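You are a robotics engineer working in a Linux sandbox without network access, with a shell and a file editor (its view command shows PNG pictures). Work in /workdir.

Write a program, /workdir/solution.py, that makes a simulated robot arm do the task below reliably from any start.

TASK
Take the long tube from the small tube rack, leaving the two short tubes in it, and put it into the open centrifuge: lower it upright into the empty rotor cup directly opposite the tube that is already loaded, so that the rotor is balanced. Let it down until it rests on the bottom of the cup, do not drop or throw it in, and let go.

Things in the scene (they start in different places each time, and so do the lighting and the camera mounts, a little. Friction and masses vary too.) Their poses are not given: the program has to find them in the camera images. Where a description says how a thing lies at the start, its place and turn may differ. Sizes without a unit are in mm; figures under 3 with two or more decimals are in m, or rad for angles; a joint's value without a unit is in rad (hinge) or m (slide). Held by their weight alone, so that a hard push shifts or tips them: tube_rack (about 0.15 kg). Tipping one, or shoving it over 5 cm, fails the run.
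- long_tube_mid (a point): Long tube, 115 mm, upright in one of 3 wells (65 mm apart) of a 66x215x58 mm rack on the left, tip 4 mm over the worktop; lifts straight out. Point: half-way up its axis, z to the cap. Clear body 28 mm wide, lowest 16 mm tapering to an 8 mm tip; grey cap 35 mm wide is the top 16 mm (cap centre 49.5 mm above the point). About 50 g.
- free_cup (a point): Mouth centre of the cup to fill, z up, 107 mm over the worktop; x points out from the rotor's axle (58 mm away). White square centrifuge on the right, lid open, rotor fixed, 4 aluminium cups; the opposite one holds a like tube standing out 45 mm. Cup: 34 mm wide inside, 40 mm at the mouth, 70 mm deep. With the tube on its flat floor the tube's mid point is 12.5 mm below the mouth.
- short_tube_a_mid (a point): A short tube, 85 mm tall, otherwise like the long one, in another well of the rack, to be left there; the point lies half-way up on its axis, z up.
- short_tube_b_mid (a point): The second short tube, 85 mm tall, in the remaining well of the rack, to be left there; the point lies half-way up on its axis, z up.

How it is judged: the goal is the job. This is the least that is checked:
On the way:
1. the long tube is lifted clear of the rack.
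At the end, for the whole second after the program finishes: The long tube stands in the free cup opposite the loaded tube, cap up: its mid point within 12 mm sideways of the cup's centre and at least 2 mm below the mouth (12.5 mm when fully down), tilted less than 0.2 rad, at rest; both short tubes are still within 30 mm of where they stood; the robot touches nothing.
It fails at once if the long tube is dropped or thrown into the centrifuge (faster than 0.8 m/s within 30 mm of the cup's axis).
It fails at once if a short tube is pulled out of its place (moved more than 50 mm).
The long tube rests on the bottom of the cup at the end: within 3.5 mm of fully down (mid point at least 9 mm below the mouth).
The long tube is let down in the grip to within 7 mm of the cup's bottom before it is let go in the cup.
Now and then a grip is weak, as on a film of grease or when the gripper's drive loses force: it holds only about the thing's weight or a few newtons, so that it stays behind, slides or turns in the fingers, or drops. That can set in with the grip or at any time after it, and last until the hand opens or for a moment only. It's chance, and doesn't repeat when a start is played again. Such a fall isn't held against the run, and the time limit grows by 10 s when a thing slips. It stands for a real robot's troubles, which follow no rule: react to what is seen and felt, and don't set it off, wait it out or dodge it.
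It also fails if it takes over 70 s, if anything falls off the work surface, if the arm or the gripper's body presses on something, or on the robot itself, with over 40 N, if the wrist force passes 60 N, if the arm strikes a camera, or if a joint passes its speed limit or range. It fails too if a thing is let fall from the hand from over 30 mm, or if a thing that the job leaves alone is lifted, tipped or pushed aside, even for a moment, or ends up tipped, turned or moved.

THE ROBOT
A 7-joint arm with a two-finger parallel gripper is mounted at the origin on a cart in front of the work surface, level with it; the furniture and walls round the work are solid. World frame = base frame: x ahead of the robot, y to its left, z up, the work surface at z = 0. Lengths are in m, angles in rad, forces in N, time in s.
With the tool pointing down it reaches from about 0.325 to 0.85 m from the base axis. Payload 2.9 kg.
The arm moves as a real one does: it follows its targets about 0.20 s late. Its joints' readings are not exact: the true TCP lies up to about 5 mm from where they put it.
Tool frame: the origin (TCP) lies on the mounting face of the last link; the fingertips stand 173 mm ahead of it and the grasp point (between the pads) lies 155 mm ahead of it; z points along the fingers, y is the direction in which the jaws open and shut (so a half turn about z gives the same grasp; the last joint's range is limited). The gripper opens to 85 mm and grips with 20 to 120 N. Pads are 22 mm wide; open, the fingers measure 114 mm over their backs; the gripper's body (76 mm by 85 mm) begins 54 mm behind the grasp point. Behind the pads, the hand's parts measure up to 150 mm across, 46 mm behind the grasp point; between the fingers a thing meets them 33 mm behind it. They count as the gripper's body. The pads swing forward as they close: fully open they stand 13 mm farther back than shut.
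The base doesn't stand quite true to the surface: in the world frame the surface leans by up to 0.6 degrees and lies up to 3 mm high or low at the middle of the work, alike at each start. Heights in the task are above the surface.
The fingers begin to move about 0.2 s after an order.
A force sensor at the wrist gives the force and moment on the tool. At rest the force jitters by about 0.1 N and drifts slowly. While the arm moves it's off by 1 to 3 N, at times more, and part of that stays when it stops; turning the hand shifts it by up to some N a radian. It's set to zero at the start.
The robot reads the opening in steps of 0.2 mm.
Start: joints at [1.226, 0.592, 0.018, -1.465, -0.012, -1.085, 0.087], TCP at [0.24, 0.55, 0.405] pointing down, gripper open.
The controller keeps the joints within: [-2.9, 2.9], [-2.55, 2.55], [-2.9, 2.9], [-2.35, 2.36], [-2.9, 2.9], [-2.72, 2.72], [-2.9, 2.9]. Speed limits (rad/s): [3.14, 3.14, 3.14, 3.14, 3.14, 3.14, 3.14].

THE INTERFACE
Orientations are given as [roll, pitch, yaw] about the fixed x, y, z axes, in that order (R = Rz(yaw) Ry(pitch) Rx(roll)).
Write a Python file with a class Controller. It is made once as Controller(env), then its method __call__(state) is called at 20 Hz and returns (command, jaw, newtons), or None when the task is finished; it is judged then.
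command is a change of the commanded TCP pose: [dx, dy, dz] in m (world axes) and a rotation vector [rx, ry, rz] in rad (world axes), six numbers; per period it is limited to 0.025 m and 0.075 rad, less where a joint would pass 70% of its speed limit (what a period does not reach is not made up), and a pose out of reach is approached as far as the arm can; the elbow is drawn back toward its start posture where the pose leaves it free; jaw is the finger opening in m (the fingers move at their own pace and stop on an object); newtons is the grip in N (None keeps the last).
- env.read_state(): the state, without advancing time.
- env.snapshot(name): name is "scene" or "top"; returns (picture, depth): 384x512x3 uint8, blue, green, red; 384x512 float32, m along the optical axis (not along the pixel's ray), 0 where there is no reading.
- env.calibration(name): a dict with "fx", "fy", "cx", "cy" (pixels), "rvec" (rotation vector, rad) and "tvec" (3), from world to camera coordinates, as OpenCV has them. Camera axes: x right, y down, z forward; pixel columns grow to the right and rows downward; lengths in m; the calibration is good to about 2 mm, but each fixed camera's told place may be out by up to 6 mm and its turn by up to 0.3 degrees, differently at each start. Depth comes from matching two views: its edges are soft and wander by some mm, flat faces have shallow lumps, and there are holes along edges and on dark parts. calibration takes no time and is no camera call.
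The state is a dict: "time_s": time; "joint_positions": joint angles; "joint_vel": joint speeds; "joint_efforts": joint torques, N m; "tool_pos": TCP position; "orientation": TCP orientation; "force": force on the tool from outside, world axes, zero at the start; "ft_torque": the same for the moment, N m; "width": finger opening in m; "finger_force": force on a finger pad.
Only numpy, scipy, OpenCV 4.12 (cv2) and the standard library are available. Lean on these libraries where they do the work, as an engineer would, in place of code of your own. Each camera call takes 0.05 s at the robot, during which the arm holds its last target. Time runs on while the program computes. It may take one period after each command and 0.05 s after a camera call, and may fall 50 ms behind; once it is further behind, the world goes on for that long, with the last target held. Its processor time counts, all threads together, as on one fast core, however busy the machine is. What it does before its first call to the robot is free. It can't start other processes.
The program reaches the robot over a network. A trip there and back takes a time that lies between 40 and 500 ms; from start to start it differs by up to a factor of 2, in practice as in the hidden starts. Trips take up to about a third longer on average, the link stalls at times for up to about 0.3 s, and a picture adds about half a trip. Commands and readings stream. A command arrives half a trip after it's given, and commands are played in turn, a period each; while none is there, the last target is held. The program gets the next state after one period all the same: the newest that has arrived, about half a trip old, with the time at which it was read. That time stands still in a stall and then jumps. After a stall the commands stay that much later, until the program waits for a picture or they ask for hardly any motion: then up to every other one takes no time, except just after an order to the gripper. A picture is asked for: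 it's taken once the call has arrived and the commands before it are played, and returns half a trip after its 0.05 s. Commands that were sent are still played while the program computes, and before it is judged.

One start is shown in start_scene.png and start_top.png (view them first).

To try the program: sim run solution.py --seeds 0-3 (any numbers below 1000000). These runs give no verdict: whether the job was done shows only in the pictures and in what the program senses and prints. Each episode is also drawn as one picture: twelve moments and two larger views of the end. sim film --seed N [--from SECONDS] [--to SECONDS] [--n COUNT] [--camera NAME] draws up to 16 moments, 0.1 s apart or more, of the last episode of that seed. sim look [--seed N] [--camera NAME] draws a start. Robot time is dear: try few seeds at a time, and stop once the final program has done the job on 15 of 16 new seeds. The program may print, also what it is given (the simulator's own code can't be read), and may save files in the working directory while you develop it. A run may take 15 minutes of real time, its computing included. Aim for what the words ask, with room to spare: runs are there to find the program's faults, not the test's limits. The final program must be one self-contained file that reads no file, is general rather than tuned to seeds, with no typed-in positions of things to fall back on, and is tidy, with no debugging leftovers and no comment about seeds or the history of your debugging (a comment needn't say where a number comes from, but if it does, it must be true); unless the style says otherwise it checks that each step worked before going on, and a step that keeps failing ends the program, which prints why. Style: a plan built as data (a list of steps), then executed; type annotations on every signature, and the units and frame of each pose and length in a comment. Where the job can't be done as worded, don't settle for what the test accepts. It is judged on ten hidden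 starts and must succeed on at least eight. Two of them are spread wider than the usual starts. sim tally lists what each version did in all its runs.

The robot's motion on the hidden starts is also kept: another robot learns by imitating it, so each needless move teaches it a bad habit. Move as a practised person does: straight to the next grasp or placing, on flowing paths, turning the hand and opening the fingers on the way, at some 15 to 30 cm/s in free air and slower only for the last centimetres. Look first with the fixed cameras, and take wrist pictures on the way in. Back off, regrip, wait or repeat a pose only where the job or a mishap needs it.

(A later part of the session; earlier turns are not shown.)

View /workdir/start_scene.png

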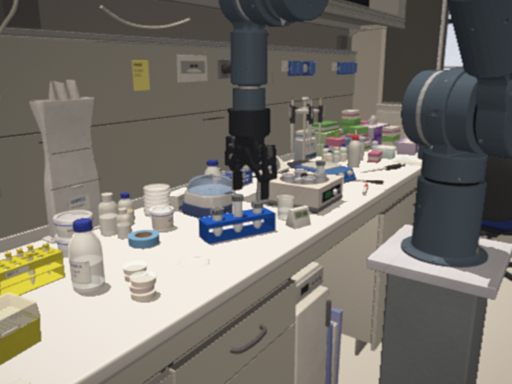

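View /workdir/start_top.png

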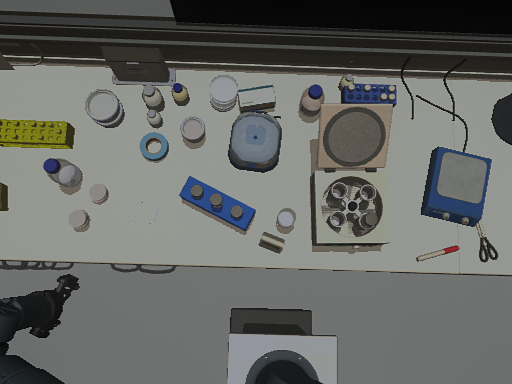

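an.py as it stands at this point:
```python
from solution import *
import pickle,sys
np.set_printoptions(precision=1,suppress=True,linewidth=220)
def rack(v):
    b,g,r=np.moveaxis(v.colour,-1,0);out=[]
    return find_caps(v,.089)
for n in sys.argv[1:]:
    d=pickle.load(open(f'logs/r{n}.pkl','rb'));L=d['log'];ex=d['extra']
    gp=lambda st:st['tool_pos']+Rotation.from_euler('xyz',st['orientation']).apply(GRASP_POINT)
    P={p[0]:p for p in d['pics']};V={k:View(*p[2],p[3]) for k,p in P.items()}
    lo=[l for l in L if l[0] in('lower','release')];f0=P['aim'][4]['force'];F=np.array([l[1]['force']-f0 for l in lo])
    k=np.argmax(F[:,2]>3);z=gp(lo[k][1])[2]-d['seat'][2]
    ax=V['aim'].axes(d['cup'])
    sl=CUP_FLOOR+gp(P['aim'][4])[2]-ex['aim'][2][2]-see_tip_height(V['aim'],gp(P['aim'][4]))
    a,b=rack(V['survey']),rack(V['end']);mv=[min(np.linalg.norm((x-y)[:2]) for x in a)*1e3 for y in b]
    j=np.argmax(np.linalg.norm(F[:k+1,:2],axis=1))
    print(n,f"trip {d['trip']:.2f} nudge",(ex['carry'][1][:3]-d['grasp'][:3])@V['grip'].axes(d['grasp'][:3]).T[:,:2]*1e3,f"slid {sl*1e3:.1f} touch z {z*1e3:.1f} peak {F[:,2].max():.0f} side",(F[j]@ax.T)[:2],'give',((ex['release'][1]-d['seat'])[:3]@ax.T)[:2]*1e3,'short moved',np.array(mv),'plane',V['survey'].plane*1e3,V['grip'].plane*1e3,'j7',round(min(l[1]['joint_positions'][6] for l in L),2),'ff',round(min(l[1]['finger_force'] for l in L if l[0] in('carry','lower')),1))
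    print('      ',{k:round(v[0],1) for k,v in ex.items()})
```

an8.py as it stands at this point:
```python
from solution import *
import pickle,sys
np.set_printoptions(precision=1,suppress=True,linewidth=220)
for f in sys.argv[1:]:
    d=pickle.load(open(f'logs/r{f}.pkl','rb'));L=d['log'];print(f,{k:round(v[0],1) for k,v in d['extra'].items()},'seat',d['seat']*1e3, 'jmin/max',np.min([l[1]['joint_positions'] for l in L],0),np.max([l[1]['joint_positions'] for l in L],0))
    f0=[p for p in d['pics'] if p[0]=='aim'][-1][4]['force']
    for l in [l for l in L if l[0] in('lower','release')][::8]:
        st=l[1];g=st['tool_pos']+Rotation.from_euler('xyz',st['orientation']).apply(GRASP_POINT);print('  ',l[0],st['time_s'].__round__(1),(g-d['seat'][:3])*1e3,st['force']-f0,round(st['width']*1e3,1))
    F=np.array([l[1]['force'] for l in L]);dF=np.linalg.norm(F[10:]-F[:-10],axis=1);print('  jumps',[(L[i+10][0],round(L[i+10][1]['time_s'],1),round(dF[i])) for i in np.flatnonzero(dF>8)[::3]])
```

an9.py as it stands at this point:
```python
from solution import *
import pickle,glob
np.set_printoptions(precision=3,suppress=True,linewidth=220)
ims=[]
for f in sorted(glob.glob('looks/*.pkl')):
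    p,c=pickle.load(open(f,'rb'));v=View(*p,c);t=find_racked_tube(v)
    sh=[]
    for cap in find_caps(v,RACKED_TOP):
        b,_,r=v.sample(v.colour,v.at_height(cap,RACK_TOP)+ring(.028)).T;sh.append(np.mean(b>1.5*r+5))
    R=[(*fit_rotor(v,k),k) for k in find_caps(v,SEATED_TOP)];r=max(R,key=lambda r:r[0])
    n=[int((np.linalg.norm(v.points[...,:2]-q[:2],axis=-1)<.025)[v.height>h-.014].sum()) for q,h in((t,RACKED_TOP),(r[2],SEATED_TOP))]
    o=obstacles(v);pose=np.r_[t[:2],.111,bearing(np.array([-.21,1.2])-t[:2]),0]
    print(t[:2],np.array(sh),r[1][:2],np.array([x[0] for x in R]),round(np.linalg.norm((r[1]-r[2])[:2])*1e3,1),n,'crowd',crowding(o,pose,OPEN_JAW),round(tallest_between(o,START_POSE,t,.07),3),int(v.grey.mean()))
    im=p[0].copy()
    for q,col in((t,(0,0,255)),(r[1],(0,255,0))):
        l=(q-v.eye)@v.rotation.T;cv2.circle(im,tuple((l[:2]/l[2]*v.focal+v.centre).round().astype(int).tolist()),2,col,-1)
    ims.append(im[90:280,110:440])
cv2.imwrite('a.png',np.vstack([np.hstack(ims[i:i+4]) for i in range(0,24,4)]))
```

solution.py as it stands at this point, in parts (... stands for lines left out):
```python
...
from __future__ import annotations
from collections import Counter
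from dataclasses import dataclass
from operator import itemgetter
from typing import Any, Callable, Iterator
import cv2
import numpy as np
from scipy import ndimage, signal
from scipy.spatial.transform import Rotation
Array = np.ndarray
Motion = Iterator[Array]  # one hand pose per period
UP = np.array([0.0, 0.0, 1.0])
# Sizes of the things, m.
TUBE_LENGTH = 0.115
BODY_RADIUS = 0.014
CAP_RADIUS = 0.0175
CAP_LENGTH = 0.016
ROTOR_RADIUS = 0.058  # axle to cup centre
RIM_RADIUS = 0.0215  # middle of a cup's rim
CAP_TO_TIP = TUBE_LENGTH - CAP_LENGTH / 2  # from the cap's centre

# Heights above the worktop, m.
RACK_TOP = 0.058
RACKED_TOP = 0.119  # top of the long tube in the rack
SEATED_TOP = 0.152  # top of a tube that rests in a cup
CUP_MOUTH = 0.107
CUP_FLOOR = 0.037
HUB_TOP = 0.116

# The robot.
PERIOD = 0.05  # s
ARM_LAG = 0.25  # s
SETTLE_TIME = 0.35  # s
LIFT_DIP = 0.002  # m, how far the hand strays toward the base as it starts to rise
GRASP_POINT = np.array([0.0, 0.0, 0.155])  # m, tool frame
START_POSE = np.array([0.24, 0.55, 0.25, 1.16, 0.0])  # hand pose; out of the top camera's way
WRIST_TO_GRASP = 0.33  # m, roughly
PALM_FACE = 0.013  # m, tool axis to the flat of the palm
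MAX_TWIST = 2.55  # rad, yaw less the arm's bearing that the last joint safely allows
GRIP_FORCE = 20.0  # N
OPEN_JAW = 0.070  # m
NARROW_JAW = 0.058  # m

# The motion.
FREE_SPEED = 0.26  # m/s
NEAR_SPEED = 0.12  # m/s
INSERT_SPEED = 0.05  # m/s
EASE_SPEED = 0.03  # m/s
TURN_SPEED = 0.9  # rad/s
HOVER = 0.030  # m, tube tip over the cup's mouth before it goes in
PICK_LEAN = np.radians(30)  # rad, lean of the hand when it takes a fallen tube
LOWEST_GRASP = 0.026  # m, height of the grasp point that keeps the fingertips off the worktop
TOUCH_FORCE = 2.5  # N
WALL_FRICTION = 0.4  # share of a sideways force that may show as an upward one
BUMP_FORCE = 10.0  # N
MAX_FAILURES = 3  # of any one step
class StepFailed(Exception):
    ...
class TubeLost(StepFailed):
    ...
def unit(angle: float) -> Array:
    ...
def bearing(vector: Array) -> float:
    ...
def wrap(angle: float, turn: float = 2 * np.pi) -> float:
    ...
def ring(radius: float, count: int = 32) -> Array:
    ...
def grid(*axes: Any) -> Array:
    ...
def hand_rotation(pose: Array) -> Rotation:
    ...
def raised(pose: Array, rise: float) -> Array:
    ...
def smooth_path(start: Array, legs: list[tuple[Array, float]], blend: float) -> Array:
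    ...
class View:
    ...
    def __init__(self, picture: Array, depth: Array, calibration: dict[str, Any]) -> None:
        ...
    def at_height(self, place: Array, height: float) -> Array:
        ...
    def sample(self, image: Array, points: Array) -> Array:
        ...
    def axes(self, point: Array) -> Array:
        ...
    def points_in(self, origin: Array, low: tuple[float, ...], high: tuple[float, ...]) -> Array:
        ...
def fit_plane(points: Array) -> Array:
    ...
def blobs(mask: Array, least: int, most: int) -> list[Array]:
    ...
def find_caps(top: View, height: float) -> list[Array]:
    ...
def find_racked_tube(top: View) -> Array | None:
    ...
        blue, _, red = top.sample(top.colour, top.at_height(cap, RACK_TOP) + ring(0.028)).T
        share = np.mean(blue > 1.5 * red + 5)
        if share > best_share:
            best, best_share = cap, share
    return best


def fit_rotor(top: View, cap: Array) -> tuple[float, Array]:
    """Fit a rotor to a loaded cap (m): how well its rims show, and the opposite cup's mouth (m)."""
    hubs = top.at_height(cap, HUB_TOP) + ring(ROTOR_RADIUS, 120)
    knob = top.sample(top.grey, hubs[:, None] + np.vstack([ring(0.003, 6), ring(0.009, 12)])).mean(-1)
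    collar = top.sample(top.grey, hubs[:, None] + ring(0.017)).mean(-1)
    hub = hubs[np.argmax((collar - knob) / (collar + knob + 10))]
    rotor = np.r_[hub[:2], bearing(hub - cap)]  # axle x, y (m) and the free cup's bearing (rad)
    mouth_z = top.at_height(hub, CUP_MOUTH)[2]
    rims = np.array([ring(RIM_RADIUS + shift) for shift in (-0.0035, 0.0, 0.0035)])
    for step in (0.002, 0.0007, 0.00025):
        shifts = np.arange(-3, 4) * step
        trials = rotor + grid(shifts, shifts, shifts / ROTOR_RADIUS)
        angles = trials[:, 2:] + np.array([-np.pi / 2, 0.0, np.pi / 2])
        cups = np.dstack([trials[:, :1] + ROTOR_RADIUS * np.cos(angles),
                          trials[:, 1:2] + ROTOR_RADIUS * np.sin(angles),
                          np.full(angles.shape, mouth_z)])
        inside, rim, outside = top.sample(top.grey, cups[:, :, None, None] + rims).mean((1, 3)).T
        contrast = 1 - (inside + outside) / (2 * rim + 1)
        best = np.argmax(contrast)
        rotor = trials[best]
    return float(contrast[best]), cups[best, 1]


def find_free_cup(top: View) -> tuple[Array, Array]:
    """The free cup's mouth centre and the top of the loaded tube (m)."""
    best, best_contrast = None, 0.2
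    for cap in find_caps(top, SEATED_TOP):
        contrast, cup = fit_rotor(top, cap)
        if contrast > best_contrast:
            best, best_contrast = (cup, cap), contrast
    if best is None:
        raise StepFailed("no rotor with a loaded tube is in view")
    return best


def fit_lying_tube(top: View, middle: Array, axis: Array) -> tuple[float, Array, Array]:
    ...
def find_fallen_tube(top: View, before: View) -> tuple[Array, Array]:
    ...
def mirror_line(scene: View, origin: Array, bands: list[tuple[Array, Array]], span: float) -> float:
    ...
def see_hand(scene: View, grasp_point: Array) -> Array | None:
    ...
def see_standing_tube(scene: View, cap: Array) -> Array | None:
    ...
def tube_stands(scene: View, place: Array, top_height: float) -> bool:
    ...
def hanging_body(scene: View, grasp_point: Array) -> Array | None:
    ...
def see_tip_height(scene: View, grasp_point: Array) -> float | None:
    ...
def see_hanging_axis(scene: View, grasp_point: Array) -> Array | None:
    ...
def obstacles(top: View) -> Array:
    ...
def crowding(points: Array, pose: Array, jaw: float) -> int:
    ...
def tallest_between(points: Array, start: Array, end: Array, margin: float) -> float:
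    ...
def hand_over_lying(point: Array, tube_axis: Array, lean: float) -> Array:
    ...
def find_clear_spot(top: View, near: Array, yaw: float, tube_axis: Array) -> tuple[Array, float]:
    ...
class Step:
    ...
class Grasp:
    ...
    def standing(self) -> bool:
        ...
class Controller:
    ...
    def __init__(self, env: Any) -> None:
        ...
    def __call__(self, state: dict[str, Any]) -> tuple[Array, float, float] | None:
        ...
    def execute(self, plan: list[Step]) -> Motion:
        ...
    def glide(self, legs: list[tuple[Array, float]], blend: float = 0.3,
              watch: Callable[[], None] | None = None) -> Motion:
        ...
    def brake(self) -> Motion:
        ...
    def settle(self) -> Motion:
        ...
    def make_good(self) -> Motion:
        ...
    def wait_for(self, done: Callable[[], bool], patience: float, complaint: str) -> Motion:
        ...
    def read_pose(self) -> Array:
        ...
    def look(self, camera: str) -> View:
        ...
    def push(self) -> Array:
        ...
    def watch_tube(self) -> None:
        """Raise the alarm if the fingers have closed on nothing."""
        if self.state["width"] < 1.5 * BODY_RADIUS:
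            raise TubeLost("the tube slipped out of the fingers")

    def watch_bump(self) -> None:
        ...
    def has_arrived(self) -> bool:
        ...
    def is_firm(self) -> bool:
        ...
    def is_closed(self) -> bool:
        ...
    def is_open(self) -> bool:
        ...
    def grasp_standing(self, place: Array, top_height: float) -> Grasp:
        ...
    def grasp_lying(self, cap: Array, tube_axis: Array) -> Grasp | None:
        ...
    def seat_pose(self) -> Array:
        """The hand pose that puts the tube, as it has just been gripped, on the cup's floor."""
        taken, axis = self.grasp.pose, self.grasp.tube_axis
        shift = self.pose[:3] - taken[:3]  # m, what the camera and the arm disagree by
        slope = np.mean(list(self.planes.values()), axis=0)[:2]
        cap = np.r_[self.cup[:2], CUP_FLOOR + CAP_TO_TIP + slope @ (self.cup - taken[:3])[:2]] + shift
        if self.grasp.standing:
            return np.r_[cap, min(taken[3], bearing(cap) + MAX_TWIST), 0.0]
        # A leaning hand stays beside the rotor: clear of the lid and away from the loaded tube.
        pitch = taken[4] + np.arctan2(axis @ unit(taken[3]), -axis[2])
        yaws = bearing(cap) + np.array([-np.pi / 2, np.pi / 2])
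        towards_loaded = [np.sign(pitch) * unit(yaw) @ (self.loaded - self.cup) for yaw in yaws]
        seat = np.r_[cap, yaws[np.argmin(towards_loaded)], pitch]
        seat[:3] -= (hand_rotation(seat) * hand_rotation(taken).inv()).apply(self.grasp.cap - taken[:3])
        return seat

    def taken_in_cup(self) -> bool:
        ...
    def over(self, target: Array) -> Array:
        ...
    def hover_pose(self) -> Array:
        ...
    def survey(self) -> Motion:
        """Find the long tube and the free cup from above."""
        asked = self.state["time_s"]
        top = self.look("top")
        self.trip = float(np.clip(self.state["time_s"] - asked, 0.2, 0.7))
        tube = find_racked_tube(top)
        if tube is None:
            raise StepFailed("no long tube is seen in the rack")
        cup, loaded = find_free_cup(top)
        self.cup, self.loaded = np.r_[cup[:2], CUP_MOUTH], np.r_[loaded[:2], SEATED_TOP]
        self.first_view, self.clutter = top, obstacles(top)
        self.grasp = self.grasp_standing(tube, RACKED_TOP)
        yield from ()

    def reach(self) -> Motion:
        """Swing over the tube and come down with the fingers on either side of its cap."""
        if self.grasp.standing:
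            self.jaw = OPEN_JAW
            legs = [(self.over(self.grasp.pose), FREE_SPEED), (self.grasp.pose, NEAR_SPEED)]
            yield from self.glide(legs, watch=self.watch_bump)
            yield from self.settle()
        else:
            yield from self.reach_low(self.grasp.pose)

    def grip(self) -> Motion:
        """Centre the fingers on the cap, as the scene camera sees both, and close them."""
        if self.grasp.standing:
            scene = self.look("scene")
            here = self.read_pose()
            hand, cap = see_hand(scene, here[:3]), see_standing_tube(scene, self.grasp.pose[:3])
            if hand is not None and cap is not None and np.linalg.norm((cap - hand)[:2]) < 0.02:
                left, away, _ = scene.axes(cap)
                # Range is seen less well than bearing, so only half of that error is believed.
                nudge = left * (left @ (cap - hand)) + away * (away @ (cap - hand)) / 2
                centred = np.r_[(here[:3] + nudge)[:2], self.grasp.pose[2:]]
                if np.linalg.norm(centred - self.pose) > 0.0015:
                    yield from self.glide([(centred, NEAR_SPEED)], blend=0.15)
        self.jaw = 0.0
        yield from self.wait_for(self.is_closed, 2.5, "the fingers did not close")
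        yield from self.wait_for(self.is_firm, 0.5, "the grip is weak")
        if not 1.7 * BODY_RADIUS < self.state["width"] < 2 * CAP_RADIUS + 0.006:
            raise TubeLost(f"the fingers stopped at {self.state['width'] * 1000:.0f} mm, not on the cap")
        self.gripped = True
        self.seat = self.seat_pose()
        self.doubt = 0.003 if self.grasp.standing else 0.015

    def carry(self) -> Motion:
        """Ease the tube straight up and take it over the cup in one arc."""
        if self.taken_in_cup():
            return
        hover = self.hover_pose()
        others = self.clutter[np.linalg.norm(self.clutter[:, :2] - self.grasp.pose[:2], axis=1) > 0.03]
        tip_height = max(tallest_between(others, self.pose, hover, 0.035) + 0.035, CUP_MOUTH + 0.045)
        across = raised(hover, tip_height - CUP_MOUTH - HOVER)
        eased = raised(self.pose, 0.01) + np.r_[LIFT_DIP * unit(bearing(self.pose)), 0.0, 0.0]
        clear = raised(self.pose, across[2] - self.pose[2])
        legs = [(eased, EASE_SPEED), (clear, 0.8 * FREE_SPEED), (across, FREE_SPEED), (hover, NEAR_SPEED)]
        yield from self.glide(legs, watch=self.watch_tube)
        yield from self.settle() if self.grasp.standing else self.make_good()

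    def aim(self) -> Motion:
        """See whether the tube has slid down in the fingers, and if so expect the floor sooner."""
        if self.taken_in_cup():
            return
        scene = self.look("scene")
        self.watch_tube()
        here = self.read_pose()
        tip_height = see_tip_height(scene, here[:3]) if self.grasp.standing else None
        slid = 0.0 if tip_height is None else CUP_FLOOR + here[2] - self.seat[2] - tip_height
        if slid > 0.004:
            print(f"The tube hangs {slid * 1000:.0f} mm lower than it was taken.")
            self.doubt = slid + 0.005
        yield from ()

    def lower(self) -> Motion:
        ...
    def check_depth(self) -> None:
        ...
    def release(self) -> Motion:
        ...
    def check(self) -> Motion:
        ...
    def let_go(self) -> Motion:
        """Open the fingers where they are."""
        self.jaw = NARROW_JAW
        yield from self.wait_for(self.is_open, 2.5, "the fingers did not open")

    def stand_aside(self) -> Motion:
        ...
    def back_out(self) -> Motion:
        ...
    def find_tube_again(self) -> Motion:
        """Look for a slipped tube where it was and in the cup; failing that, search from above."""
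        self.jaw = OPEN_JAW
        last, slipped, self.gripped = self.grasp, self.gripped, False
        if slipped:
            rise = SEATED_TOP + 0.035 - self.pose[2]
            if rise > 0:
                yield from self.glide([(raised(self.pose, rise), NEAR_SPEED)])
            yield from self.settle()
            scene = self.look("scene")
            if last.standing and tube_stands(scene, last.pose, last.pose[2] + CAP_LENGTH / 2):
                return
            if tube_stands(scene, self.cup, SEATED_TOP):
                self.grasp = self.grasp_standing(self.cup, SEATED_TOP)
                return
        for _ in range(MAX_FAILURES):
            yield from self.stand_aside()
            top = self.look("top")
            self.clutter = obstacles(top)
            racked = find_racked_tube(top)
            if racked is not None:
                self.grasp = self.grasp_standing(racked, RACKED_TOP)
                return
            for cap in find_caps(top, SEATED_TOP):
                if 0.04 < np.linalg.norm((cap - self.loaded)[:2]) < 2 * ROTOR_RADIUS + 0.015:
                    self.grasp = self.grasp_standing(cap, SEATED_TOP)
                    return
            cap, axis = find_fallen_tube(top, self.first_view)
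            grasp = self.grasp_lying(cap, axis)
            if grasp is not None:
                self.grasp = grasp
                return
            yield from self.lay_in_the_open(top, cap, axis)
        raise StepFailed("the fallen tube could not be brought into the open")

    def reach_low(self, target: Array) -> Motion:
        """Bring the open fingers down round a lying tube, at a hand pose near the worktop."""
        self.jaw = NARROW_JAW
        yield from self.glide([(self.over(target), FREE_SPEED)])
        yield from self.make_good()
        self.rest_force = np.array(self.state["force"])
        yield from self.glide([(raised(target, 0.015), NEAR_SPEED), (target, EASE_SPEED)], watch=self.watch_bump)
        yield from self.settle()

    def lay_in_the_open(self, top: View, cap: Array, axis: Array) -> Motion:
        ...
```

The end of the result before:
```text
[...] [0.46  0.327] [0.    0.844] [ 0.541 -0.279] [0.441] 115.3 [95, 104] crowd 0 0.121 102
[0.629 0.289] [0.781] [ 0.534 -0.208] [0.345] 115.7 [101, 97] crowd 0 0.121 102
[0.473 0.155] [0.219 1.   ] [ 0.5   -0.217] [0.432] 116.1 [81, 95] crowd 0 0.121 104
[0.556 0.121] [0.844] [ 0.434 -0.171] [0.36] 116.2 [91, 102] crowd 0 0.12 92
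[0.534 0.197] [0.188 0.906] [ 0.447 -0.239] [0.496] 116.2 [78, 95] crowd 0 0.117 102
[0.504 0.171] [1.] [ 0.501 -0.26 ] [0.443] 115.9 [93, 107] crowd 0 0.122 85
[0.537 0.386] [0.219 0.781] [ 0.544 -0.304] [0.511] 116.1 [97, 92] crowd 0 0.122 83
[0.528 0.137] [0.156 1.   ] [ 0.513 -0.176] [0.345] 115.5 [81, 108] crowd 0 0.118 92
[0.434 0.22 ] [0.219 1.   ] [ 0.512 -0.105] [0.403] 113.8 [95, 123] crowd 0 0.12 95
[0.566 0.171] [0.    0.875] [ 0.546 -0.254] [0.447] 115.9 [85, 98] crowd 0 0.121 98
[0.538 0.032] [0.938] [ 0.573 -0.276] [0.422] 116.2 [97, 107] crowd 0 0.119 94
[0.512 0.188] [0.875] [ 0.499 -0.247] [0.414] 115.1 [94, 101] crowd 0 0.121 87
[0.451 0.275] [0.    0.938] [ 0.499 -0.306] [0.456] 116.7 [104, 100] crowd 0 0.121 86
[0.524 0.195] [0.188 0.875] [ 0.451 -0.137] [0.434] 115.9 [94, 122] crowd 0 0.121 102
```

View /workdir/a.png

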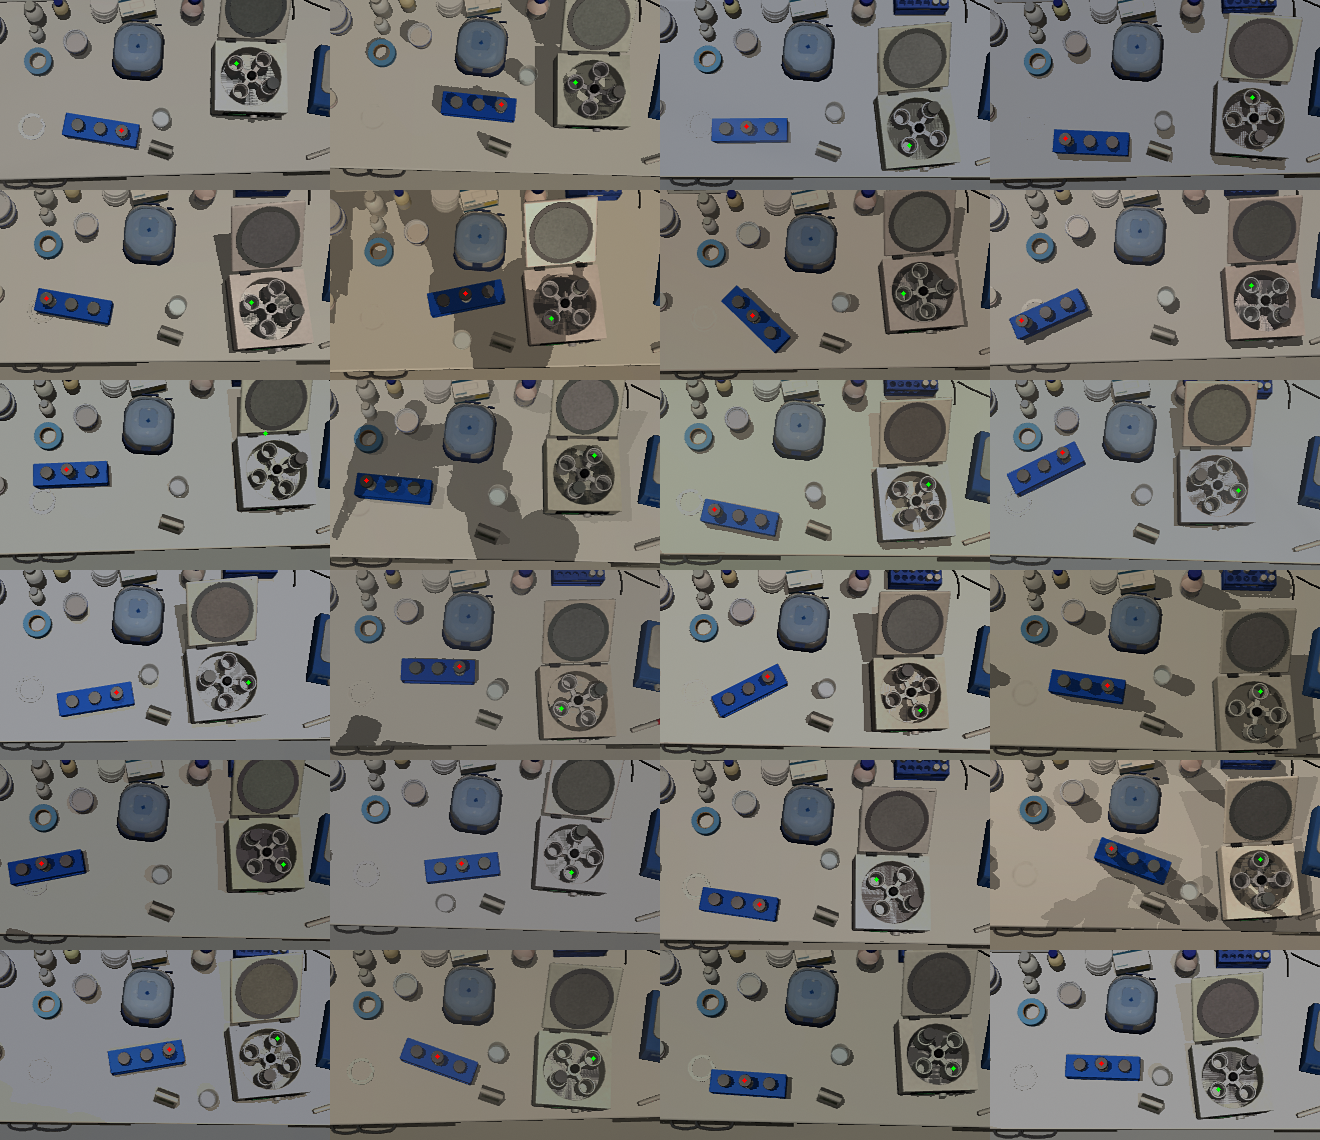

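```bash
cd /workdir; python3 - <<'E'
s=open('solution.py').read()
i=s.index('def fit_rotor');j=s.index('def find_free_cup')
s=s[:i]+'''def rotor_match(top: View, rotors: Array) -> Array:
    """How well each rotor shows: three bright cup rims and a black knob on the axle.

    A rotor is [x, y, bearing]: its axle (m) and the direction (rad) of the free cup from it.
    """
    axles = np.c_[rotors[:, :2], np.full(len(rotors), top.at_height(rotors[0], CUP_MOUTH)[2])]
    angles = rotors[:, 2:] + np.array([-np.pi / 2, 0.0, np.pi / 2])
    cups = axles[:, None] + ROTOR_RADIUS * np.dstack([np.cos(angles), np.sin(angles), np.zeros(angles.shape)])
    rims = np.array([ring(RIM_RADIUS + shift) for shift in (-0.0035, 0.0, 0.0035)])
    inside, rim, outside = top.sample(top.grey, cups[:, :, None, None] + rims).mean((1, 3)).T
    hub = np.array([ring(0.008), ring(0.017)]) + UP * (HUB_TOP - CUP_MOUTH)
    knob, collar = top.sample(top.grey, axles[:, None, None] + hub).mean(-1).T
    return 1 - (inside + outside) / (2 * rim + 1) + 0.2 * (collar - knob) / (collar + knob + 10)


def fit_rotor(top: View, cap: Array) -> tuple[float, Array]:
    """Fit a rotor to a loaded cap (m): how well it matches, and the opposite cup's centre (m; x, y)."""
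    rotors = np.array([np.r_[(cap + ROTOR_RADIUS * unit(angle))[:2], angle]
                       for angle in np.radians(np.arange(360))])
    match = rotor_match(top, rotors)
    for step in (0.002, 0.0007, 0.00025):  # m
        shifts = np.arange(-3, 4) * step
        rotors = rotors[np.argmax(match)] + grid(shifts, shifts, shifts / ROTOR_RADIUS)
        match = rotor_match(top, rotors)
    rotor = rotors[np.argmax(match)]
    return float(match.max()), rotor[:2] + ROTOR_RADIUS * unit(rotor[2])[:2]


'''+s[j:]
s=s.replace('''    """The free cup's mouth centre and the top of the loaded tube (m)."""
    best, best_contrast = None, 0.2
    for cap in find_caps(top, SEATED_TOP):
        contrast, cup = fit_rotor(top, cap)
        if contrast > best_contrast:
            best, best_contrast = (cup, cap), contrast
''','''    """The free cup's mouth centre and the top of the loaded tube (m; x, y, height)."""
    best, best_match = None, 0.25
    for cap in find_caps(top, SEATED_TOP):
        match, cup = fit_rotor(top, cap)
        if match > best_match:
            best, best_match = (np.r_[cup, CUP_MOUTH], np.r_[cap[:2], SEATED_TOP]), match
''')
s=s.replace('''        cup, loaded = find_free_cup(top)
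        self.cup, self.loaded = np.r_[cup[:2], CUP_MOUTH], np.r_[loaded[:2], SEATED_TOP]
''','''        self.cup, self.loaded = find_free_cup(top)
''')
open('solution.py','w').write(s)
E
cat > t9.py <<'E'
from solution import *
import pickle,glob
np.set_printoptions(precision=3,suppress=True,linewidth=220)
S=[pickle.load(open(f,'rb')) for f in sorted(glob.glob('looks/*.pkl'))]+[(d['pics'][0][2],d['pics'][0][3]) for d in(pickle.load(open(f,'rb')) for f in glob.glob('logs/r*.pkl'))]
rng=np.random.default_rng(0)
for p,c in S:
    v=View(*p,c);cup,l=find_free_cup(v);t=find_racked_tube(v);cap=v.at_height(l,SEATED_TOP);out=[]
    for g in(.4,2.2):
        w=View(np.clip(p[0]*g+rng.normal(0,2,p[0].shape),0,255).astype('u1'),p[1],c);out+=[np.linalg.norm(find_free_cup(w)[0]-cup)*1e3,np.linalg.norm(find_racked_tube(w)-t)*1e3]
    e=[np.linalg.norm(fit_rotor(v,cap+.005*unit(a))[1]-cup[:2])*1e3 for a in(0,1.5,3,4.5)]
    print(cup[:2],round(fit_rotor(v,cap)[0],2),round(np.linalg.norm((cup-l)[:2])*1e3,1),np.round(out,1),np.round(e,1))
E
python3 t9.py
```

```text
[ 0.654 -0.177] 0.55 115.6 [0.1 0.  0.2 3.6] [0.2 0.1 0.1 0.2]
[ 0.597 -0.173] 0.56 116.0 [0. 0. 0. 0.] [0.2 0.1 0.1 0.1]
[ 0.424 -0.185] 0.56 116.0 [0.  0.5 0.1 0.5] [0.1 0.1 0.1 0.1]
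[ 0.556 -0.229] 0.62 115.5 [0.2 0.  0.  0.5] [141.5   0.2   0.2   0.2]
[ 0.493 -0.184] 0.52 116.0 [0.2 0.5 0.3 0.7] [ 0.3  0.2  0.2 74.6]
[ 0.473 -0.1  ] 0.58 116.5 [0.  1.1 0.3 0.7] [0.2 0.1 0.3 0.1]
[ 0.548 -0.155] 0.63 116.4 [0.  0.5 0.  0.7] [0.1 0.1 0.2 0.1]
[ 0.551 -0.209] 0.54 116.8 [0.  0.  0.1 0.5] [0.  0.2 0.1 0.2]
[ 0.544 -0.205] 0.52 117.0 [0.2 0.  0.4 2.7] [0.1 0.2 0.2 0.3]
[ 0.634 -0.265] 0.59 115.0 [0.  0.7 0.3 0. ] [0.1 0.1 0.1 0.1]
[ 0.54  -0.279] 0.51 115.2 [0.1 0.  0.2 0.5] [0.1 0.1 0.1 0.1]
[ 0.534 -0.207] 0.41 115.5 [0.1 0.5 0.1 0. ] [0.2 0.3 0.2 0.1]
[ 0.5   -0.217] 0.56 116.0 [0.1 0.  0.2 3.2] [  0.1 109.9   0.2   0.3]
[ 0.434 -0.17 ] 0.46 116.4 [0.2 0.  0.  0.5] [0.1 0.1 0.1 0.1]
Traceback (most recent call last):
  File "/workdir/t9.py", line 9, in <module>
    w=View(np.clip(p[0]*g+rng.normal(0,2,p[0].shape),0,255).astype('u1'),p[1],c);out+=[np.linalg.norm(find_free_cup(w)[0]-cup)*1e3,np.linalg.norm(find_racked_tube(w)-t)*1e3]
                                                                                                      ~~~~~~~~~~~~~^^^
  File "/workdir/solution.py", line 261, in find_free_cup
    raise StepFailed("no rotor with a loaded tube is in view")
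solution.StepFailed: no rotor with a loaded tube is in view
```

```bash
cd /workdir; python3 - <<'E'
s=open('solution.py').read()
a='''    rotors = np.array([np.r_[(cap + ROTOR_RADIUS * unit(angle))[:2], angle]
                       for angle in np.radians(np.arange(360))])
    match'''
assert a in s
s=s.replace(a,'''    angles = np.radians(np.arange(0, 360, 1.5))
    axles = top.at_height(cap, DECK_TOP) + ring(ROTOR_RADIUS, len(angles))
    around = top.sample(top.height.astype(np.float32), axles[:, None] + ring(DECK_RADIUS, 48))
    on_deck = np.mean(abs(around - DECK_TOP) < 0.01, axis=-1)
    likely = np.c_[axles[:, :2], angles][on_deck >= on_deck.max() - 0.15]
    leans = (-0.003, 0.0, 0.003)  # m; the loaded tube has play in its cup
    rotors = (likely[:, None] + grid(leans, leans, [0.0])).reshape(-1, 3)
    match''')
s=s.replace("HUB_TOP = 0.116\n","HUB_TOP = 0.116\nDECK_TOP = 0.090  # the centrifuge's flat top\n").replace("CAP_TO_TIP =","DECK_RADIUS = 0.097  # axle to the flat top round the bowl\nCAP_TO_TIP =",1)
s=s.replace("best, best_match = None, 0.25","best, best_match = None, 0.2")
open('solution.py','w').write(s)
E
sed -i 's/round(fit_rotor(v,cap)\[0\],2)/round(fit_rotor(v,cap)[0],2),round(fit_rotor(w,cap)[0],2)/' t9.py; time python3 t9.py
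```

```text
[ 0.654 -0.177] 0.55 0.46 115.6 [0.1 0.  0.3 3.6] [0.2 0.2 0.1 0. ]
[ 0.597 -0.173] 0.56 0.53 115.8 [0.1 0.  0.  0. ] [0.1 0.1 0.1 0.2]
[ 0.424 -0.185] 0.56 0.47 115.9 [0.  0.5 0.1 0.5] [0.  0.  0.1 0.1]
[ 0.556 -0.229] 0.62 0.57 115.5 [0.2 0.  0.  0.5] [0.  0.2 0.1 0.3]
[ 0.493 -0.184] 0.52 0.43 116.0 [0.  0.5 0.4 0.7] [0.1 0.1 0.1 0. ]
[ 0.473 -0.1  ] 0.58 0.53 116.5 [0.  1.1 0.2 0.7] [0.2 0.1 0.1 0.2]
[ 0.548 -0.155] 0.63 0.62 116.5 [0.  0.5 0.  0.7] [0.1 0.1 0.1 0.1]
[ 0.551 -0.209] 0.54 0.45 116.8 [0.  0.  0.1 0.5] [0.  0.2 0.1 0.1]
[ 0.544 -0.205] 0.52 0.43 116.9 [0.  0.  0.5 2.7] [0.1 0.2 0.1 0.2]
[ 0.634 -0.265] 0.59 0.55 115.0 [0.2 0.7 0.1 0. ] [0.3 0.1 0.2 0.2]
[ 0.54  -0.279] 0.51 0.4 115.0 [0.  0.  0.2 0.5] [0.1 0.1 0.1 0.1]
[ 0.534 -0.207] 0.41 0.31 115.5 [0.1 0.5 0.1 0. ] [0.2 0.2 0.1 0.2]
[ 0.5   -0.217] 0.56 0.45 116.0 [0.1 0.  0.4 3.2] [0.1 0.1 0.1 0.2]
[ 0.434 -0.17 ] 0.46 0.38 116.4 [0.  0.  0.1 0.5] [0.1 0.1 0.1 0.1]
[ 0.447 -0.238] 0.6 0.48 116.4 [0.2 0.5 0.2 0. ] [0.1 0.2 0.1 0.1]
[ 0.5  -0.26] 0.59 0.56 115.6 [0.2 0.  0.  0.7] [0.1 0.2 0.1 0.1]
[ 0.544 -0.304] 0.62 0.61 116.3 [0.2 0.5 0.  0. ] [0.  0.1 0.1 0.1]
[ 0.513 -0.176] 0.46 0.41 115.6 [0.  0.5 0.3 0. ] [0.  0.1 0.1 0.1]
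[ 0.512 -0.105] 0.53 0.43 113.8 [0.2 0.  0.  3. ] [2.7 0.2 0.1 0.1]
[ 0.545 -0.254] 0.57 0.52 115.7 [0. 0. 0. 0.] [0.  0.1 0.1 0.1]
[ 0.573 -0.276] 0.54 0.47 115.9 [0.  0.  0.  0.7] [0.1 0.1 0.1 0.1]
[ 0.5   -0.246] 0.51 0.45 115.1 [0.1 0.7 0.1 0. ] [0.  0.1 0.1 0.1]
[ 0.499 -0.306] 0.58 0.52 116.8 [0.  0.5 0.  2.1] [0.1 0.2 0.1 0.2]
[ 0.451 -0.137] 0.56 0.43 116.2 [0.  0.  0.2 0. ] [0.2 0.1 0.2 0.2]
[ 0.542 -0.282] 0.53 0.47 115.7 [0.  0.  0.  2.5] [0.  0.1 0.2 0.1]
[ 0.51  -0.293] 0.49 0.46 116.4 [0.  0.5 0.  0. ] [0.2 0.2 0.2 0.2]
[ 0.45  -0.099] 0.62 0.58 116.1 [0.  0.5 0.  0. ] [0.1 0.1 0.1 0.2]
[ 0.538 -0.221] 0.56 0.52 117.3 [0.1 0.7 0.3 0. ] [0.2 0.1 0.1 0. ]
[ 0.458 -0.277] 0.58 0.48 115.6 [0.1 0.  0.2 3.5] [0.  0.1 0.1 0.2]
[ 0.529 -0.127] 0.49 0.38 116.1 [0.  0.5 0.4 0. ] [0.2 0.1 0.2 0.1]

real	0m9.673s
user	0m10.531s
sys	0m0.397s
```

```bash
cd /workdir; cat solution.py devtail.py > dev.py; sim run dev.py --seeds 10-17 | tee out.txt | grep -v drawn; python3 an.py $(grep -oP 'log \K\d+' out.txt)
```

```text
seed 10: ran (18.05 s, 0.17 s of it while the program computed)
  peaks (forces smoothed over 0.04 s; joint_speed as a share of its limit): {'wrist_N': 20.88, 'joint_speed': 0.33}
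  printed:
    15.9 s: the long tube stands in the cup opposite the loaded one.
    log 5158
seed 11: ran (16.58 s, 0.07 s of it while the program computed)
  peaks (forces smoothed over 0.04 s; joint_speed as a share of its limit): {'wrist_N': 12.97, 'joint_speed': 0.38}
  printed:
    14.7 s: the long tube stands in the cup opposite the loaded one.
    log 4861
seed 12: ran (17.6 s, 0.13 s of it while the program computed)
  peaks (forces smoothed over 0.04 s; joint_speed as a share of its limit): {'wrist_N': 23.37, 'joint_speed': 0.33}
  printed:
    15.6 s: the long tube stands in the cup opposite the loaded one.
    log 5903
seed 13: ran (17.48 s, 0.12 s of it while the program computed)
  peaks (forces smoothed over 0.04 s; joint_speed as a share of its limit): {'wrist_N': 25.06, 'joint_speed': 0.36}
  printed:
    15.5 s: the long tube stands in the cup opposite the loaded one.
    log 6141
seed 14: ran (16.59 s, 0.13 s of it while the program computed)
  peaks (forces smoothed over 0.04 s; joint_speed as a share of its limit): {'wrist_N': 13.54, 'joint_speed': 0.35}
  printed:
    14.7 s: the long tube stands in the cup opposite the loaded one.
    log 4148
seed 15: ran (17.91 s, 0.13 s of it while the program computed)
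  peaks (forces smoothed over 0.04 s; joint_speed as a share of its limit): {'wrist_N': 17.33, 'joint_speed': 0.38}
  printed:
    15.8 s: the long tube stands in the cup opposite the loaded one.
    log 4262
seed 16: ran (16.44 s, 0.12 s of it while the program computed)
  peaks (forces smoothed over 0.04 s; joint_speed as a share of its limit): {'wrist_N': 18.77, 'joint_speed': 0.4}
  printed:
    14.5 s: the long tube stands in the cup opposite the loaded one.
    log 5647
seed 17: ran (18.64 s, 0.12 s of it while the program computed)
  peaks (forces smoothed over 0.04 s; joint_speed as a share of its limit): {'wrist_N': 10.27, 'joint_speed': 0.38}
  printed:
    16.5 s: the long tube stands in the cup opposite the loaded one.
    log 4354
8 run
5158 trip 0.41 nudge [0. 0.] slid 0.5 touch z 1.5 peak 22 side [4.9 2.8] give [2.5 1.8] short moved [0.8 1.2] plane [-3.6  8.4  2.1] [0.4 7.5 0.6] j7 -2.48 ff 20.0
       {'survey': 0.0, 'reach': 0.4, 'grip': 3.6, 'carry': 5.1, 'aim': 9.6, 'lower': 10.4, 'release': 13.4, 'check': 15.3}
4861 trip 0.30 nudge [10.1  1.2] slid -0.6 touch z 0.5 peak 14 side [1.4 3. ] give [0.8 2.1] short moved [522.5   0.2   0.7] plane [-6.4  2.9  5.1] [-3.3  2.7  2. ] j7 -2.46 ff 20.0
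       {'survey': 0.0, 'reach': 0.3, 'grip': 3.1, 'carry': 4.8, 'aim': 8.9, 'lower': 9.5, 'release': 12.6, 'check': 14.3}
5903 trip 0.35 nudge [-2.5  1.2] slid -1.4 touch z -0.2 peak 24 side [6.6 1.5] give [4.  1.1] short moved [0.3 0.6] plane [ 0.8  6.1 -1.7] [2.2 1.  2.4] j7 -2.52 ff 19.4
       {'survey': 0.0, 'reach': 0.3, 'grip': 3.5, 'carry': 5.3, 'aim': 9.1, 'lower': 9.7, 'release': 13.1, 'check': 15.0}
6141 trip 0.29 nudge [-2.1 -1.5] slid -2.9 touch z -0.6 peak 26 side [3.2 3.9] give [2.9 2.9] short moved [413.1   0.4   0.1] plane [1.3 2.9 5.5] [1.3 3.8 1.8] j7 -2.52 ff 13.8
       {'survey': 0.0, 'reach': 0.3, 'grip': 3.2, 'carry': 4.8, 'aim': 9.2, 'lower': 9.8, 'release': 13.2, 'check': 15.0}
4148 trip 0.31 nudge [0.4 3.1] slid -0.6 touch z 0.1 peak 14 side [0.4 1.2] give [0. 0.] short moved [1.6 0.2] plane [-1.1  3.1  3.5] [ 0.9  6.6 -2.2] j7 -2.48 ff 13.3
       {'survey': 0.0, 'reach': 0.3, 'grip': 3.3, 'carry': 4.8, 'aim': 8.5, 'lower': 8.9, 'release': 12.4, 'check': 14.2}
4262 trip 0.42 nudge [1.6 0.3] slid 1.8 touch z 1.6 peak 18 side [5. 1.] give [3.3 0.4] short moved [1.7 1. ] plane [-3.4  5.4 -0.2] [-2.9  6.9 -3.7] j7 -2.5 ff 19.9
       {'survey': 0.0, 'reach': 0.4, 'grip': 3.2, 'carry': 5.1, 'aim': 9.1, 'lower': 9.9, 'release': 13.1, 'check': 15.1}
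5647 trip 0.37 nudge [ 5.3 -1.5] slid 2.0 touch z 4.4 peak 18 side [5.6 3.5] give [1.1 0.7] short moved [0.5 1.5 1.6] plane [-1.9 -0.6 -0.6] [ 3.8  8.1 -9.7] j7 -2.42 ff 3.3
       {'survey': 0.0, 'reach': 0.4, 'grip': 3.0, 'carry': 4.7, 'aim': 9.0, 'lower': 9.6, 'release': 12.0, 'check': 14.0}
4354 trip 0.46 nudge [4.1 1.6] slid -1.9 touch z -0.4 peak 11 side [5.3 2.3] give [4.2 2.7] short moved [0.4 0.7 1.2] plane [-1.8  4.1  2.1] [-2.5  3.4  2.7] j7 -2.49 ff 13.5
       {'survey': 0.0, 'reach': 0.5, 'grip': 3.1, 'carry': 5.0, 'aim': 9.4, 'lower': 10.2, 'release': 13.8, 'check': 15.7}
```

```bash
cd /workdir; python3 - <<'E'
s=open('solution.py').read()
def rep(a,b):
    global s
    assert s.count(a)==1,(s.count(a),a)
    s=s.replace(a,b)
rep("PALM_FACE =","CARRY_TRIM = np.array([0.004, 0.0, 0.0])  # m, world; measured hand-eye change from rack to rotor\nPALM_FACE =")
rep("            return np.r_[cap, min(","            return np.r_[cap + CARRY_TRIM, min(")
rep("        taken, axis = self.grasp.pose, self.grasp.tube_axis\n","        if self.taken_in_cup():\n            return self.pose\n        taken, axis = self.grasp.pose, self.grasp.tube_axis\n")
open('solution.py','w').write(s)
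E
cat solution.py devtail.py > dev.py
cat dev.py - > m1.py <<'E'
_Dev=Controller
class Controller(_Dev):
    n=0
    def __call__(s,st):
        r=super().__call__(st)
        if r is not None and s.tag=='lower' and s.n<6 and (s.n or s.pose[2]<s.seat[2]+.06):
            s.n+=1; return r[0],.045,r[2]
        return r
E
cat dev.py - > m2.py <<'E'
_Dev=Controller
class Controller(_Dev):
    def seat_pose(s): return raised(super().seat_pose(),-.012)
    def survey(s):
        yield from super().survey()
        g=s.grasp;s.grasp=Grasp(g.pose,g.cap,g.tube_axis);s.up=True
    def grip(s):
        yield from super().grip()
    def wait_for(s,done,p,c):
        if s.tag=='grip' and s.up:
            s.up=False;s.jaw=.07
            yield from s.glide([(raised(s.pose,.012),.1)]);yield from s.settle();s.jaw=0.
        yield from super().wait_for(done,p,c)
E
cat dev.py - > m3.py <<'E'
_Dev=Controller
class Controller(_Dev):
    def seat_pose(s): return super().seat_pose()+np.r_[.016*unit(s.pose[3]),0,0]
E
(sim run m1.py --seeds 10; sim run m2.py --seeds 11; sim run m3.py --seeds 12; sim run dev.py --seeds 15-18 | tee out.txt) | grep -v drawn;  python3 an.py 4861 $(grep -oP 'log \K\d+' out.txt); python3 an8.py 5158 5903
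```

```text
seed 10: stopped at 12.04 s: the force at the wrist passed 60 N (12.04 s, 0.13 s of it while the program computed)
  peaks (forces smoothed over 0.04 s; joint_speed as a share of its limit): {'wrist_N': 61.37, 'joint_speed': 0.33}
  printed:
    11.9 s: 'lower' failed: the tube slipped out of the fingers
1 run
seed 11: ran (17.66 s, 0.07 s of it while the program computed)
  peaks (forces smoothed over 0.04 s; joint_speed as a share of its limit): {'wrist_N': 11.21, 'joint_speed': 0.38}
  printed:
    The tube hangs 12 mm lower than it was taken.
    15.8 s: the long tube stands in the cup opposite the loaded one.
    log 4861
1 run
seed 12: stopped at 16.19 s: the arm or the gripper's body pressed on something with over 40 N (gripper body on long_tube_c1) (16.19 s, 0.12 s of it while the program computed)
  peaks (forces smoothed over 0.04 s; joint_speed as a share of its limit): {'wrist_N': 45.52, 'joint_speed': 0.33}
  printed:
    10.7 s: 'lower' failed: the tube met something on its way into the cup
    15.6 s: 'lower' failed: the tube met something on its way into the cup
1 run
seed 15: ran (17.92 s, 0.07 s of it while the program computed)
  peaks (forces smoothed over 0.04 s; joint_speed as a share of its limit): {'wrist_N': 14.77, 'joint_speed': 0.38}
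  printed:
    15.8 s: the long tube stands in the cup opposite the loaded one.
    log 4262
seed 16: ran (17.12 s, 0.07 s of it while the program computed)
  peaks (forces smoothed over 0.04 s; joint_speed as a share of its limit): {'wrist_N': 7.66, 'joint_speed': 0.4}
  printed:
    15.2 s: the long tube stands in the cup opposite the loaded one.
    log 5647
seed 17: ran (19.18 s, 0.12 s of it while the program computed)
  peaks (forces smoothed over 0.04 s; joint_speed as a share of its limit): {'wrist_N': 12.71, 'joint_speed': 0.38}
  printed:
    17.0 s: the long tube stands in the cup opposite the loaded one.
    log 4354
seed 18: ran (16.92 s, 0.08 s of it while the program computed)
  peaks (forces smoothed over 0.04 s; joint_speed as a share of its limit): {'wrist_N': 25.75, 'joint_speed': 0.39}
  printed:
    14.8 s: the long tube stands in the cup opposite the loaded one.
    log 5931
4 run
4861 trip 0.30 nudge [10.1  1.2] slid 12.3 touch z 14.2 peak 9 side [-1.9  1.1] give [-0.6  0.5] short moved [526.2   0.2   0.9] plane [-6.4  2.9  5.1] [-3.3  2.7  2. ] j7 -2.46 ff 21.2
       {'survey': 0.0, 'reach': 0.3, 'grip': 3.1, 'carry': 5.8, 'aim': 9.8, 'lower': 10.4, 'release': 13.5, 'check': 15.3}
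4262 trip 0.42 nudge [1.7 0.7] slid 1.4 touch z 2.0 peak 15 side [-0.3  2.1] give [0. 0.] short moved [1.7 1. ] plane [-3.4  5.4 -0.2] [-4.3  8.  -3.5] j7 -2.49 ff 19.9
       {'survey': 0.0, 'reach': 0.4, 'grip': 3.2, 'carry': 5.0, 'aim': 9.1, 'lower': 9.9, 'release': 13.2, 'check': 15.1}
5647 trip 0.37 nudge [ 5.3 -1.5] slid -1.8 touch z 0.3 peak 8 side [0.2 2. ] give [0. 0.] short moved [0.4 1.8 1.7] plane [-1.9 -0.6 -0.6] [ 3.8  8.1 -9.7] j7 -2.42 ff 13.5
       {'survey': 0.0, 'reach': 0.4, 'grip': 3.0, 'carry': 4.6, 'aim': 8.8, 'lower': 9.5, 'release': 12.8, 'check': 14.7}
4354 trip 0.46 nudge [4.1 1.6] slid -1.5 touch z -0.5 peak 13 side [0.7 1.9] give [0. 0.] short moved [0.5 0.6 0.9] plane [-1.8  4.1  2.1] [-2.5  3.4  2.7] j7 -2.48 ff 13.5
       {'survey': 0.0, 'reach': 0.5, 'grip': 3.1, 'carry': 5.0, 'aim': 9.4, 'lower': 10.1, 'release': 14.3, 'check': 16.3}
5931 trip 0.40 nudge [-3.   1.6] slid 1.6 touch z 5.5 peak 26 side [-0.5  2.5] give [0. 0.] short moved [0.3 0.8] plane [-3.   7.  -5.6] [-2.3  5.8 -3.6] j7 -2.48 ff 20.0
       {'survey': 0.0, 'reach': 0.4, 'grip': 3.1, 'carry': 5.0, 'aim': 9.2, 'lower': 9.8, 'release': 12.2, 'check': 14.2}
5158 {'survey': 0.0, 'reach': 0.4, 'grip': 3.6, 'carry': 5.1, 'aim': 9.6, 'lower': 10.4, 'release': 13.4, 'check': 15.3} seat [ 545.8 -270.1  139.5 2090.5    0. ] jmin/max [-0.4  0.5 -0.  -1.5 -0.2 -1.2 -2.5] [ 1.2  0.8  0.2 -1.3  0.  -0.9  0.1]
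   lower 9.6 [ -1.8   4.2 115.5] [ 0.1 -0.5 -1.1] 34.3
   lower 10.8 [ 0.1 -0.1 99.4] [-0.2 -0.2  0.1] 34.3
   lower 11.2 [ 0.7 -0.4 87.4] [-0.4  0.   0.4] 34.3
   lower 11.6 [ 0.2 -0.  62.3] [ 0.4 -0.2  0.5] 34.3
   lower 12.0 [ 0.7 -0.3 43. ] [ 1.5 -1.2  0.2] 34.3
   lower 12.4 [ 0.7 -0.2 22.1] [ 2.4 -0.2  1. ] 34.3
   lower 12.8 [ 0.8 -0.1  5. ] [ 5.7 -0.2  1.1] 34.3
   lower 13.2 [ 1.  -0.3  2.1] [ 4.7 -0.2  1.6] 34.3
   release 13.6 [ 1.1 -0.5  1.4] [ 3.8  0.  10.2] 34.3
   release 14.0 [ 1.4 -1.1  1.2] [ 2.4  0.5 21.9] 34.3
   release 14.4 [-0.1  0.7 -1.7] [-0.7  0.2  0.6] 58.0
   release 14.8 [ 2.8 -0.  -0.5] [-0.7  0.3 -0.3] 58.0
   release 15.2 [ 5.  -1.8 50.8] [-0.5  0.6  1.4] 58.0
  jumps [('release', 13.6, 9), ('release', 13.8, 14), ('release', 13.9, 17), ('release', 14.1, 8), ('release', 14.2, 14), ('release', 14.3, 19), ('release', 14.5, 22)]
5903 {'survey': 0.0, 'reach': 0.3, 'grip': 3.5, 'carry': 5.3, 'aim': 9.1, 'lower': 9.7, 'release': 13.1, 'check': 15.0} seat [ 490.3 -187.4  142.2 2184.8    0. ] jmin/max [-0.2  0.5 -0.1 -1.8 -0.1 -1.1 -2.5] [ 1.2  0.8  0.2 -1.4  0.1 -0.7  0.1]
   lower 9.1 [ -2.5   3.7 107.1] [ 0.5 -0.9 -0.2] 34.3
   lower 10.1 [ 0.5  0.2 99.6] [ 0.1  0.1 -0.2] 34.3
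   lower 10.5 [ 4.  -1.1 89. ] [-0.6  0.   0.7] 34.3
   lower 10.9 [ 0.3 -1.4 60.9] [-0.5  0.2 -0. ] 34.3
   lower 11.3 [ 1.2 -0.3 41.8] [1.9 1.  0.1] 34.3
   lower 11.7 [ 1.1 -0.1 25. ] [4.4 1.3 1.6] 34.3
   lower 12.1 [ 1.3 -0.   4.4] [6.6 1.6 1.8] 34.3
   lower 12.5 [1.6 0.  1.6] [5.4 0.9 1.4] 34.3
   lower 12.9 [1.6 0.4 0.3] [5.5 0.8 1.8] 34.3
   release 13.3 [ 1.6  0.4 -0.4] [ 4.3  1.4 13.9] 34.3
   release 13.7 [-0.4  1.1 -1.9] [-2.  -0.6  1.6] 39.0
   release 14.1 [ 1.2  0.9 -2.3] [0.4 0.4 1.1] 58.0
   release 14.5 [ 4.8  0.6 -1.1] [-0.6  0.6  0.4] 58.0
   release 14.9 [ 6.9  0.5 46.8] [-1.   0.6  1.8] 58.0
  jumps [('carry', 5.3, 10), ('carry', 6.2, 8), ('carry', 6.3, 9), ('carry', 6.5, 8), ('release', 13.3, 11), ('release', 13.4, 15), ('release', 13.5, 12), ('release', 13.7, 12), ('release', 13.8, 14), ('release', 14.0, 19), ('release', 14.2, 24)]
```

```bash
cd /workdir; python3 - <<'E'
s=open('solution.py').read()
def rep(a,b):
    global s
    assert s.count(a)==1,(s.count(a),a)
    s=s.replace(a,b)
rep("        self.gripped = True\n","        self.gripped = True\n        # Should the tube slip out, fingers that stay this wide pass the cap instead of landing on it.\n        self.jaw = self.state[\"width\"] - SQUEEZE\n")
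rep("NARROW_JAW = 0.058  # m\n","NARROW_JAW = 0.058  # m\nSQUEEZE = 0.0012  # m, how much narrower than the held tube the fingers are told to be\n")
rep('''        if self.state["width"] < 1.5 * BODY_RADIUS:
''','''        if self.state["width"] < self.jaw + SQUEEZE / 2 and self.state["finger_force"] < 0.3:
''')
rep('''        self.jaw = NARROW_JAW
        yield from self.wait_for(self.is_open''','''        self.jaw = OPEN_JAW
        yield from self.wait_for(self.is_open''')
rep('''        if slid > 0.004:
            print(f"The tube hangs {slid * 1000:.0f} mm lower than it was taken.")
            self.doubt = slid + 0.005
''','''        self.doubt = max(self.doubt, slid + 0.004)
        if slid > 0.005:
            print(f"The tube hangs {slid * 1000:.0f} mm lower than it was taken.")
''')
open('solution.py','w').write(s)
E
cat solution.py devtail.py > dev.py
cat dev.py - > m1.py <<'E'
_Dev=Controller
class Controller(_Dev):
    n=0
    def __call__(s,st):
        r=super().__call__(st)
        if r is not None and s.tag=='lower': print(round(st['time_s'],2),round(st['width']*1e3,1),round(st['finger_force'],1),s.push().round(1),round((s.read_pose()[2]-s.seat[2])*1e3)) if 0<s.n<24 or (s.n==0 and s.pose[2]<s.seat[2]+.07) else 0
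        if r is not None and s.tag=='lower' and (s.n or s.pose[2]<s.seat[2]+.06):
            s.n+=1
            if s.n<5: return r[0],.04,r[2]
        return r
E
sim run m1.py --seeds 10
```

```text
seed 10: stopped at 12.10 s: the force at the wrist passed 60 N (12.1 s, 0.09 s of it while the program computed)
  peaks (forces smoothed over 0.04 s; joint_speed as a share of its limit): {'wrist_N': 61.72, 'joint_speed': 0.33}
  printed:
    10.56 34.3 20.0 [0.3 0.2 0. ] 100
    10.61 34.3 20.0 [ 0.3  0.2 -0.1] 100
    10.67 34.3 20.0 [-0.1  0.1 -0.2] 100
    10.71 34.3 20.0 [-0.1 -0.2  0.3] 100
    10.75 34.3 20.0 [ 0.1 -0.7  1.7] 99
    10.82 34.3 20.0 [ 0.4 -0.9  0.6] 96
    10.88 34.3 20.0 [-0.7  0.1  0. ] 93
    10.92 34.3 20.0 [0.4 1.  0.2] 90
    10.97 34.3 20.0 [ 0.8  1.6 -1. ] 84
    11.03 34.3 20.0 [-0.6  0.8 -2.2] 79
    11.05 34.3 20.0 [-0.   0.2 -0.9] 77
    11.09 34.3 20.0 [0.1 0.5 0.4] 73
    11.17 34.3 20.0 [0.8 0.2 0.2] 69
    11.22 34.3 20.0 [ 0.   0.1 -0.5] 66
    11.26 34.3 20.0 [ 0.5  0.  -0.4] 64
    11.32 34.3 20.0 [ 0.8 -0.2  0.4] 61
    11.37 35.6 0.0 [0.2 0.  0.9] 59
    11.42 39.9 0.0 [0.1 0.3 0.8] 56
    11.47 40.0 0.0 [1.  0.3 0.4] 54
    11.49 40.0 0.0 [0.9 0.2 0.5] 53
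    11.54 40.0 0.0 [0.6 1.4 0.5] 50
    11.57 38.7 0.0 [1.1 0.2 0.7] 49
    11.61 33.8 0.0 [ 1.2 -0.   1. ] 47
    11.7 s: 'lower' failed: the tube slipped out of the fingers
    11.72 33.1 0.0 [ 0.2 -0.1  0.8] 41
    11.77 33.1 0.0 [0.6 0.4 0.3] 39
    11.82 33.1 0.0 [0.7 0.7 0. ] 36
    11.86 33.1 0.0 [0.1 0.  1.2] 34
    11.91 33.1 1.9 [0.4 0.5 3.7] 32
seed 10 drawn, picture: /workdir/pics/film_64_10.png
1 run
```

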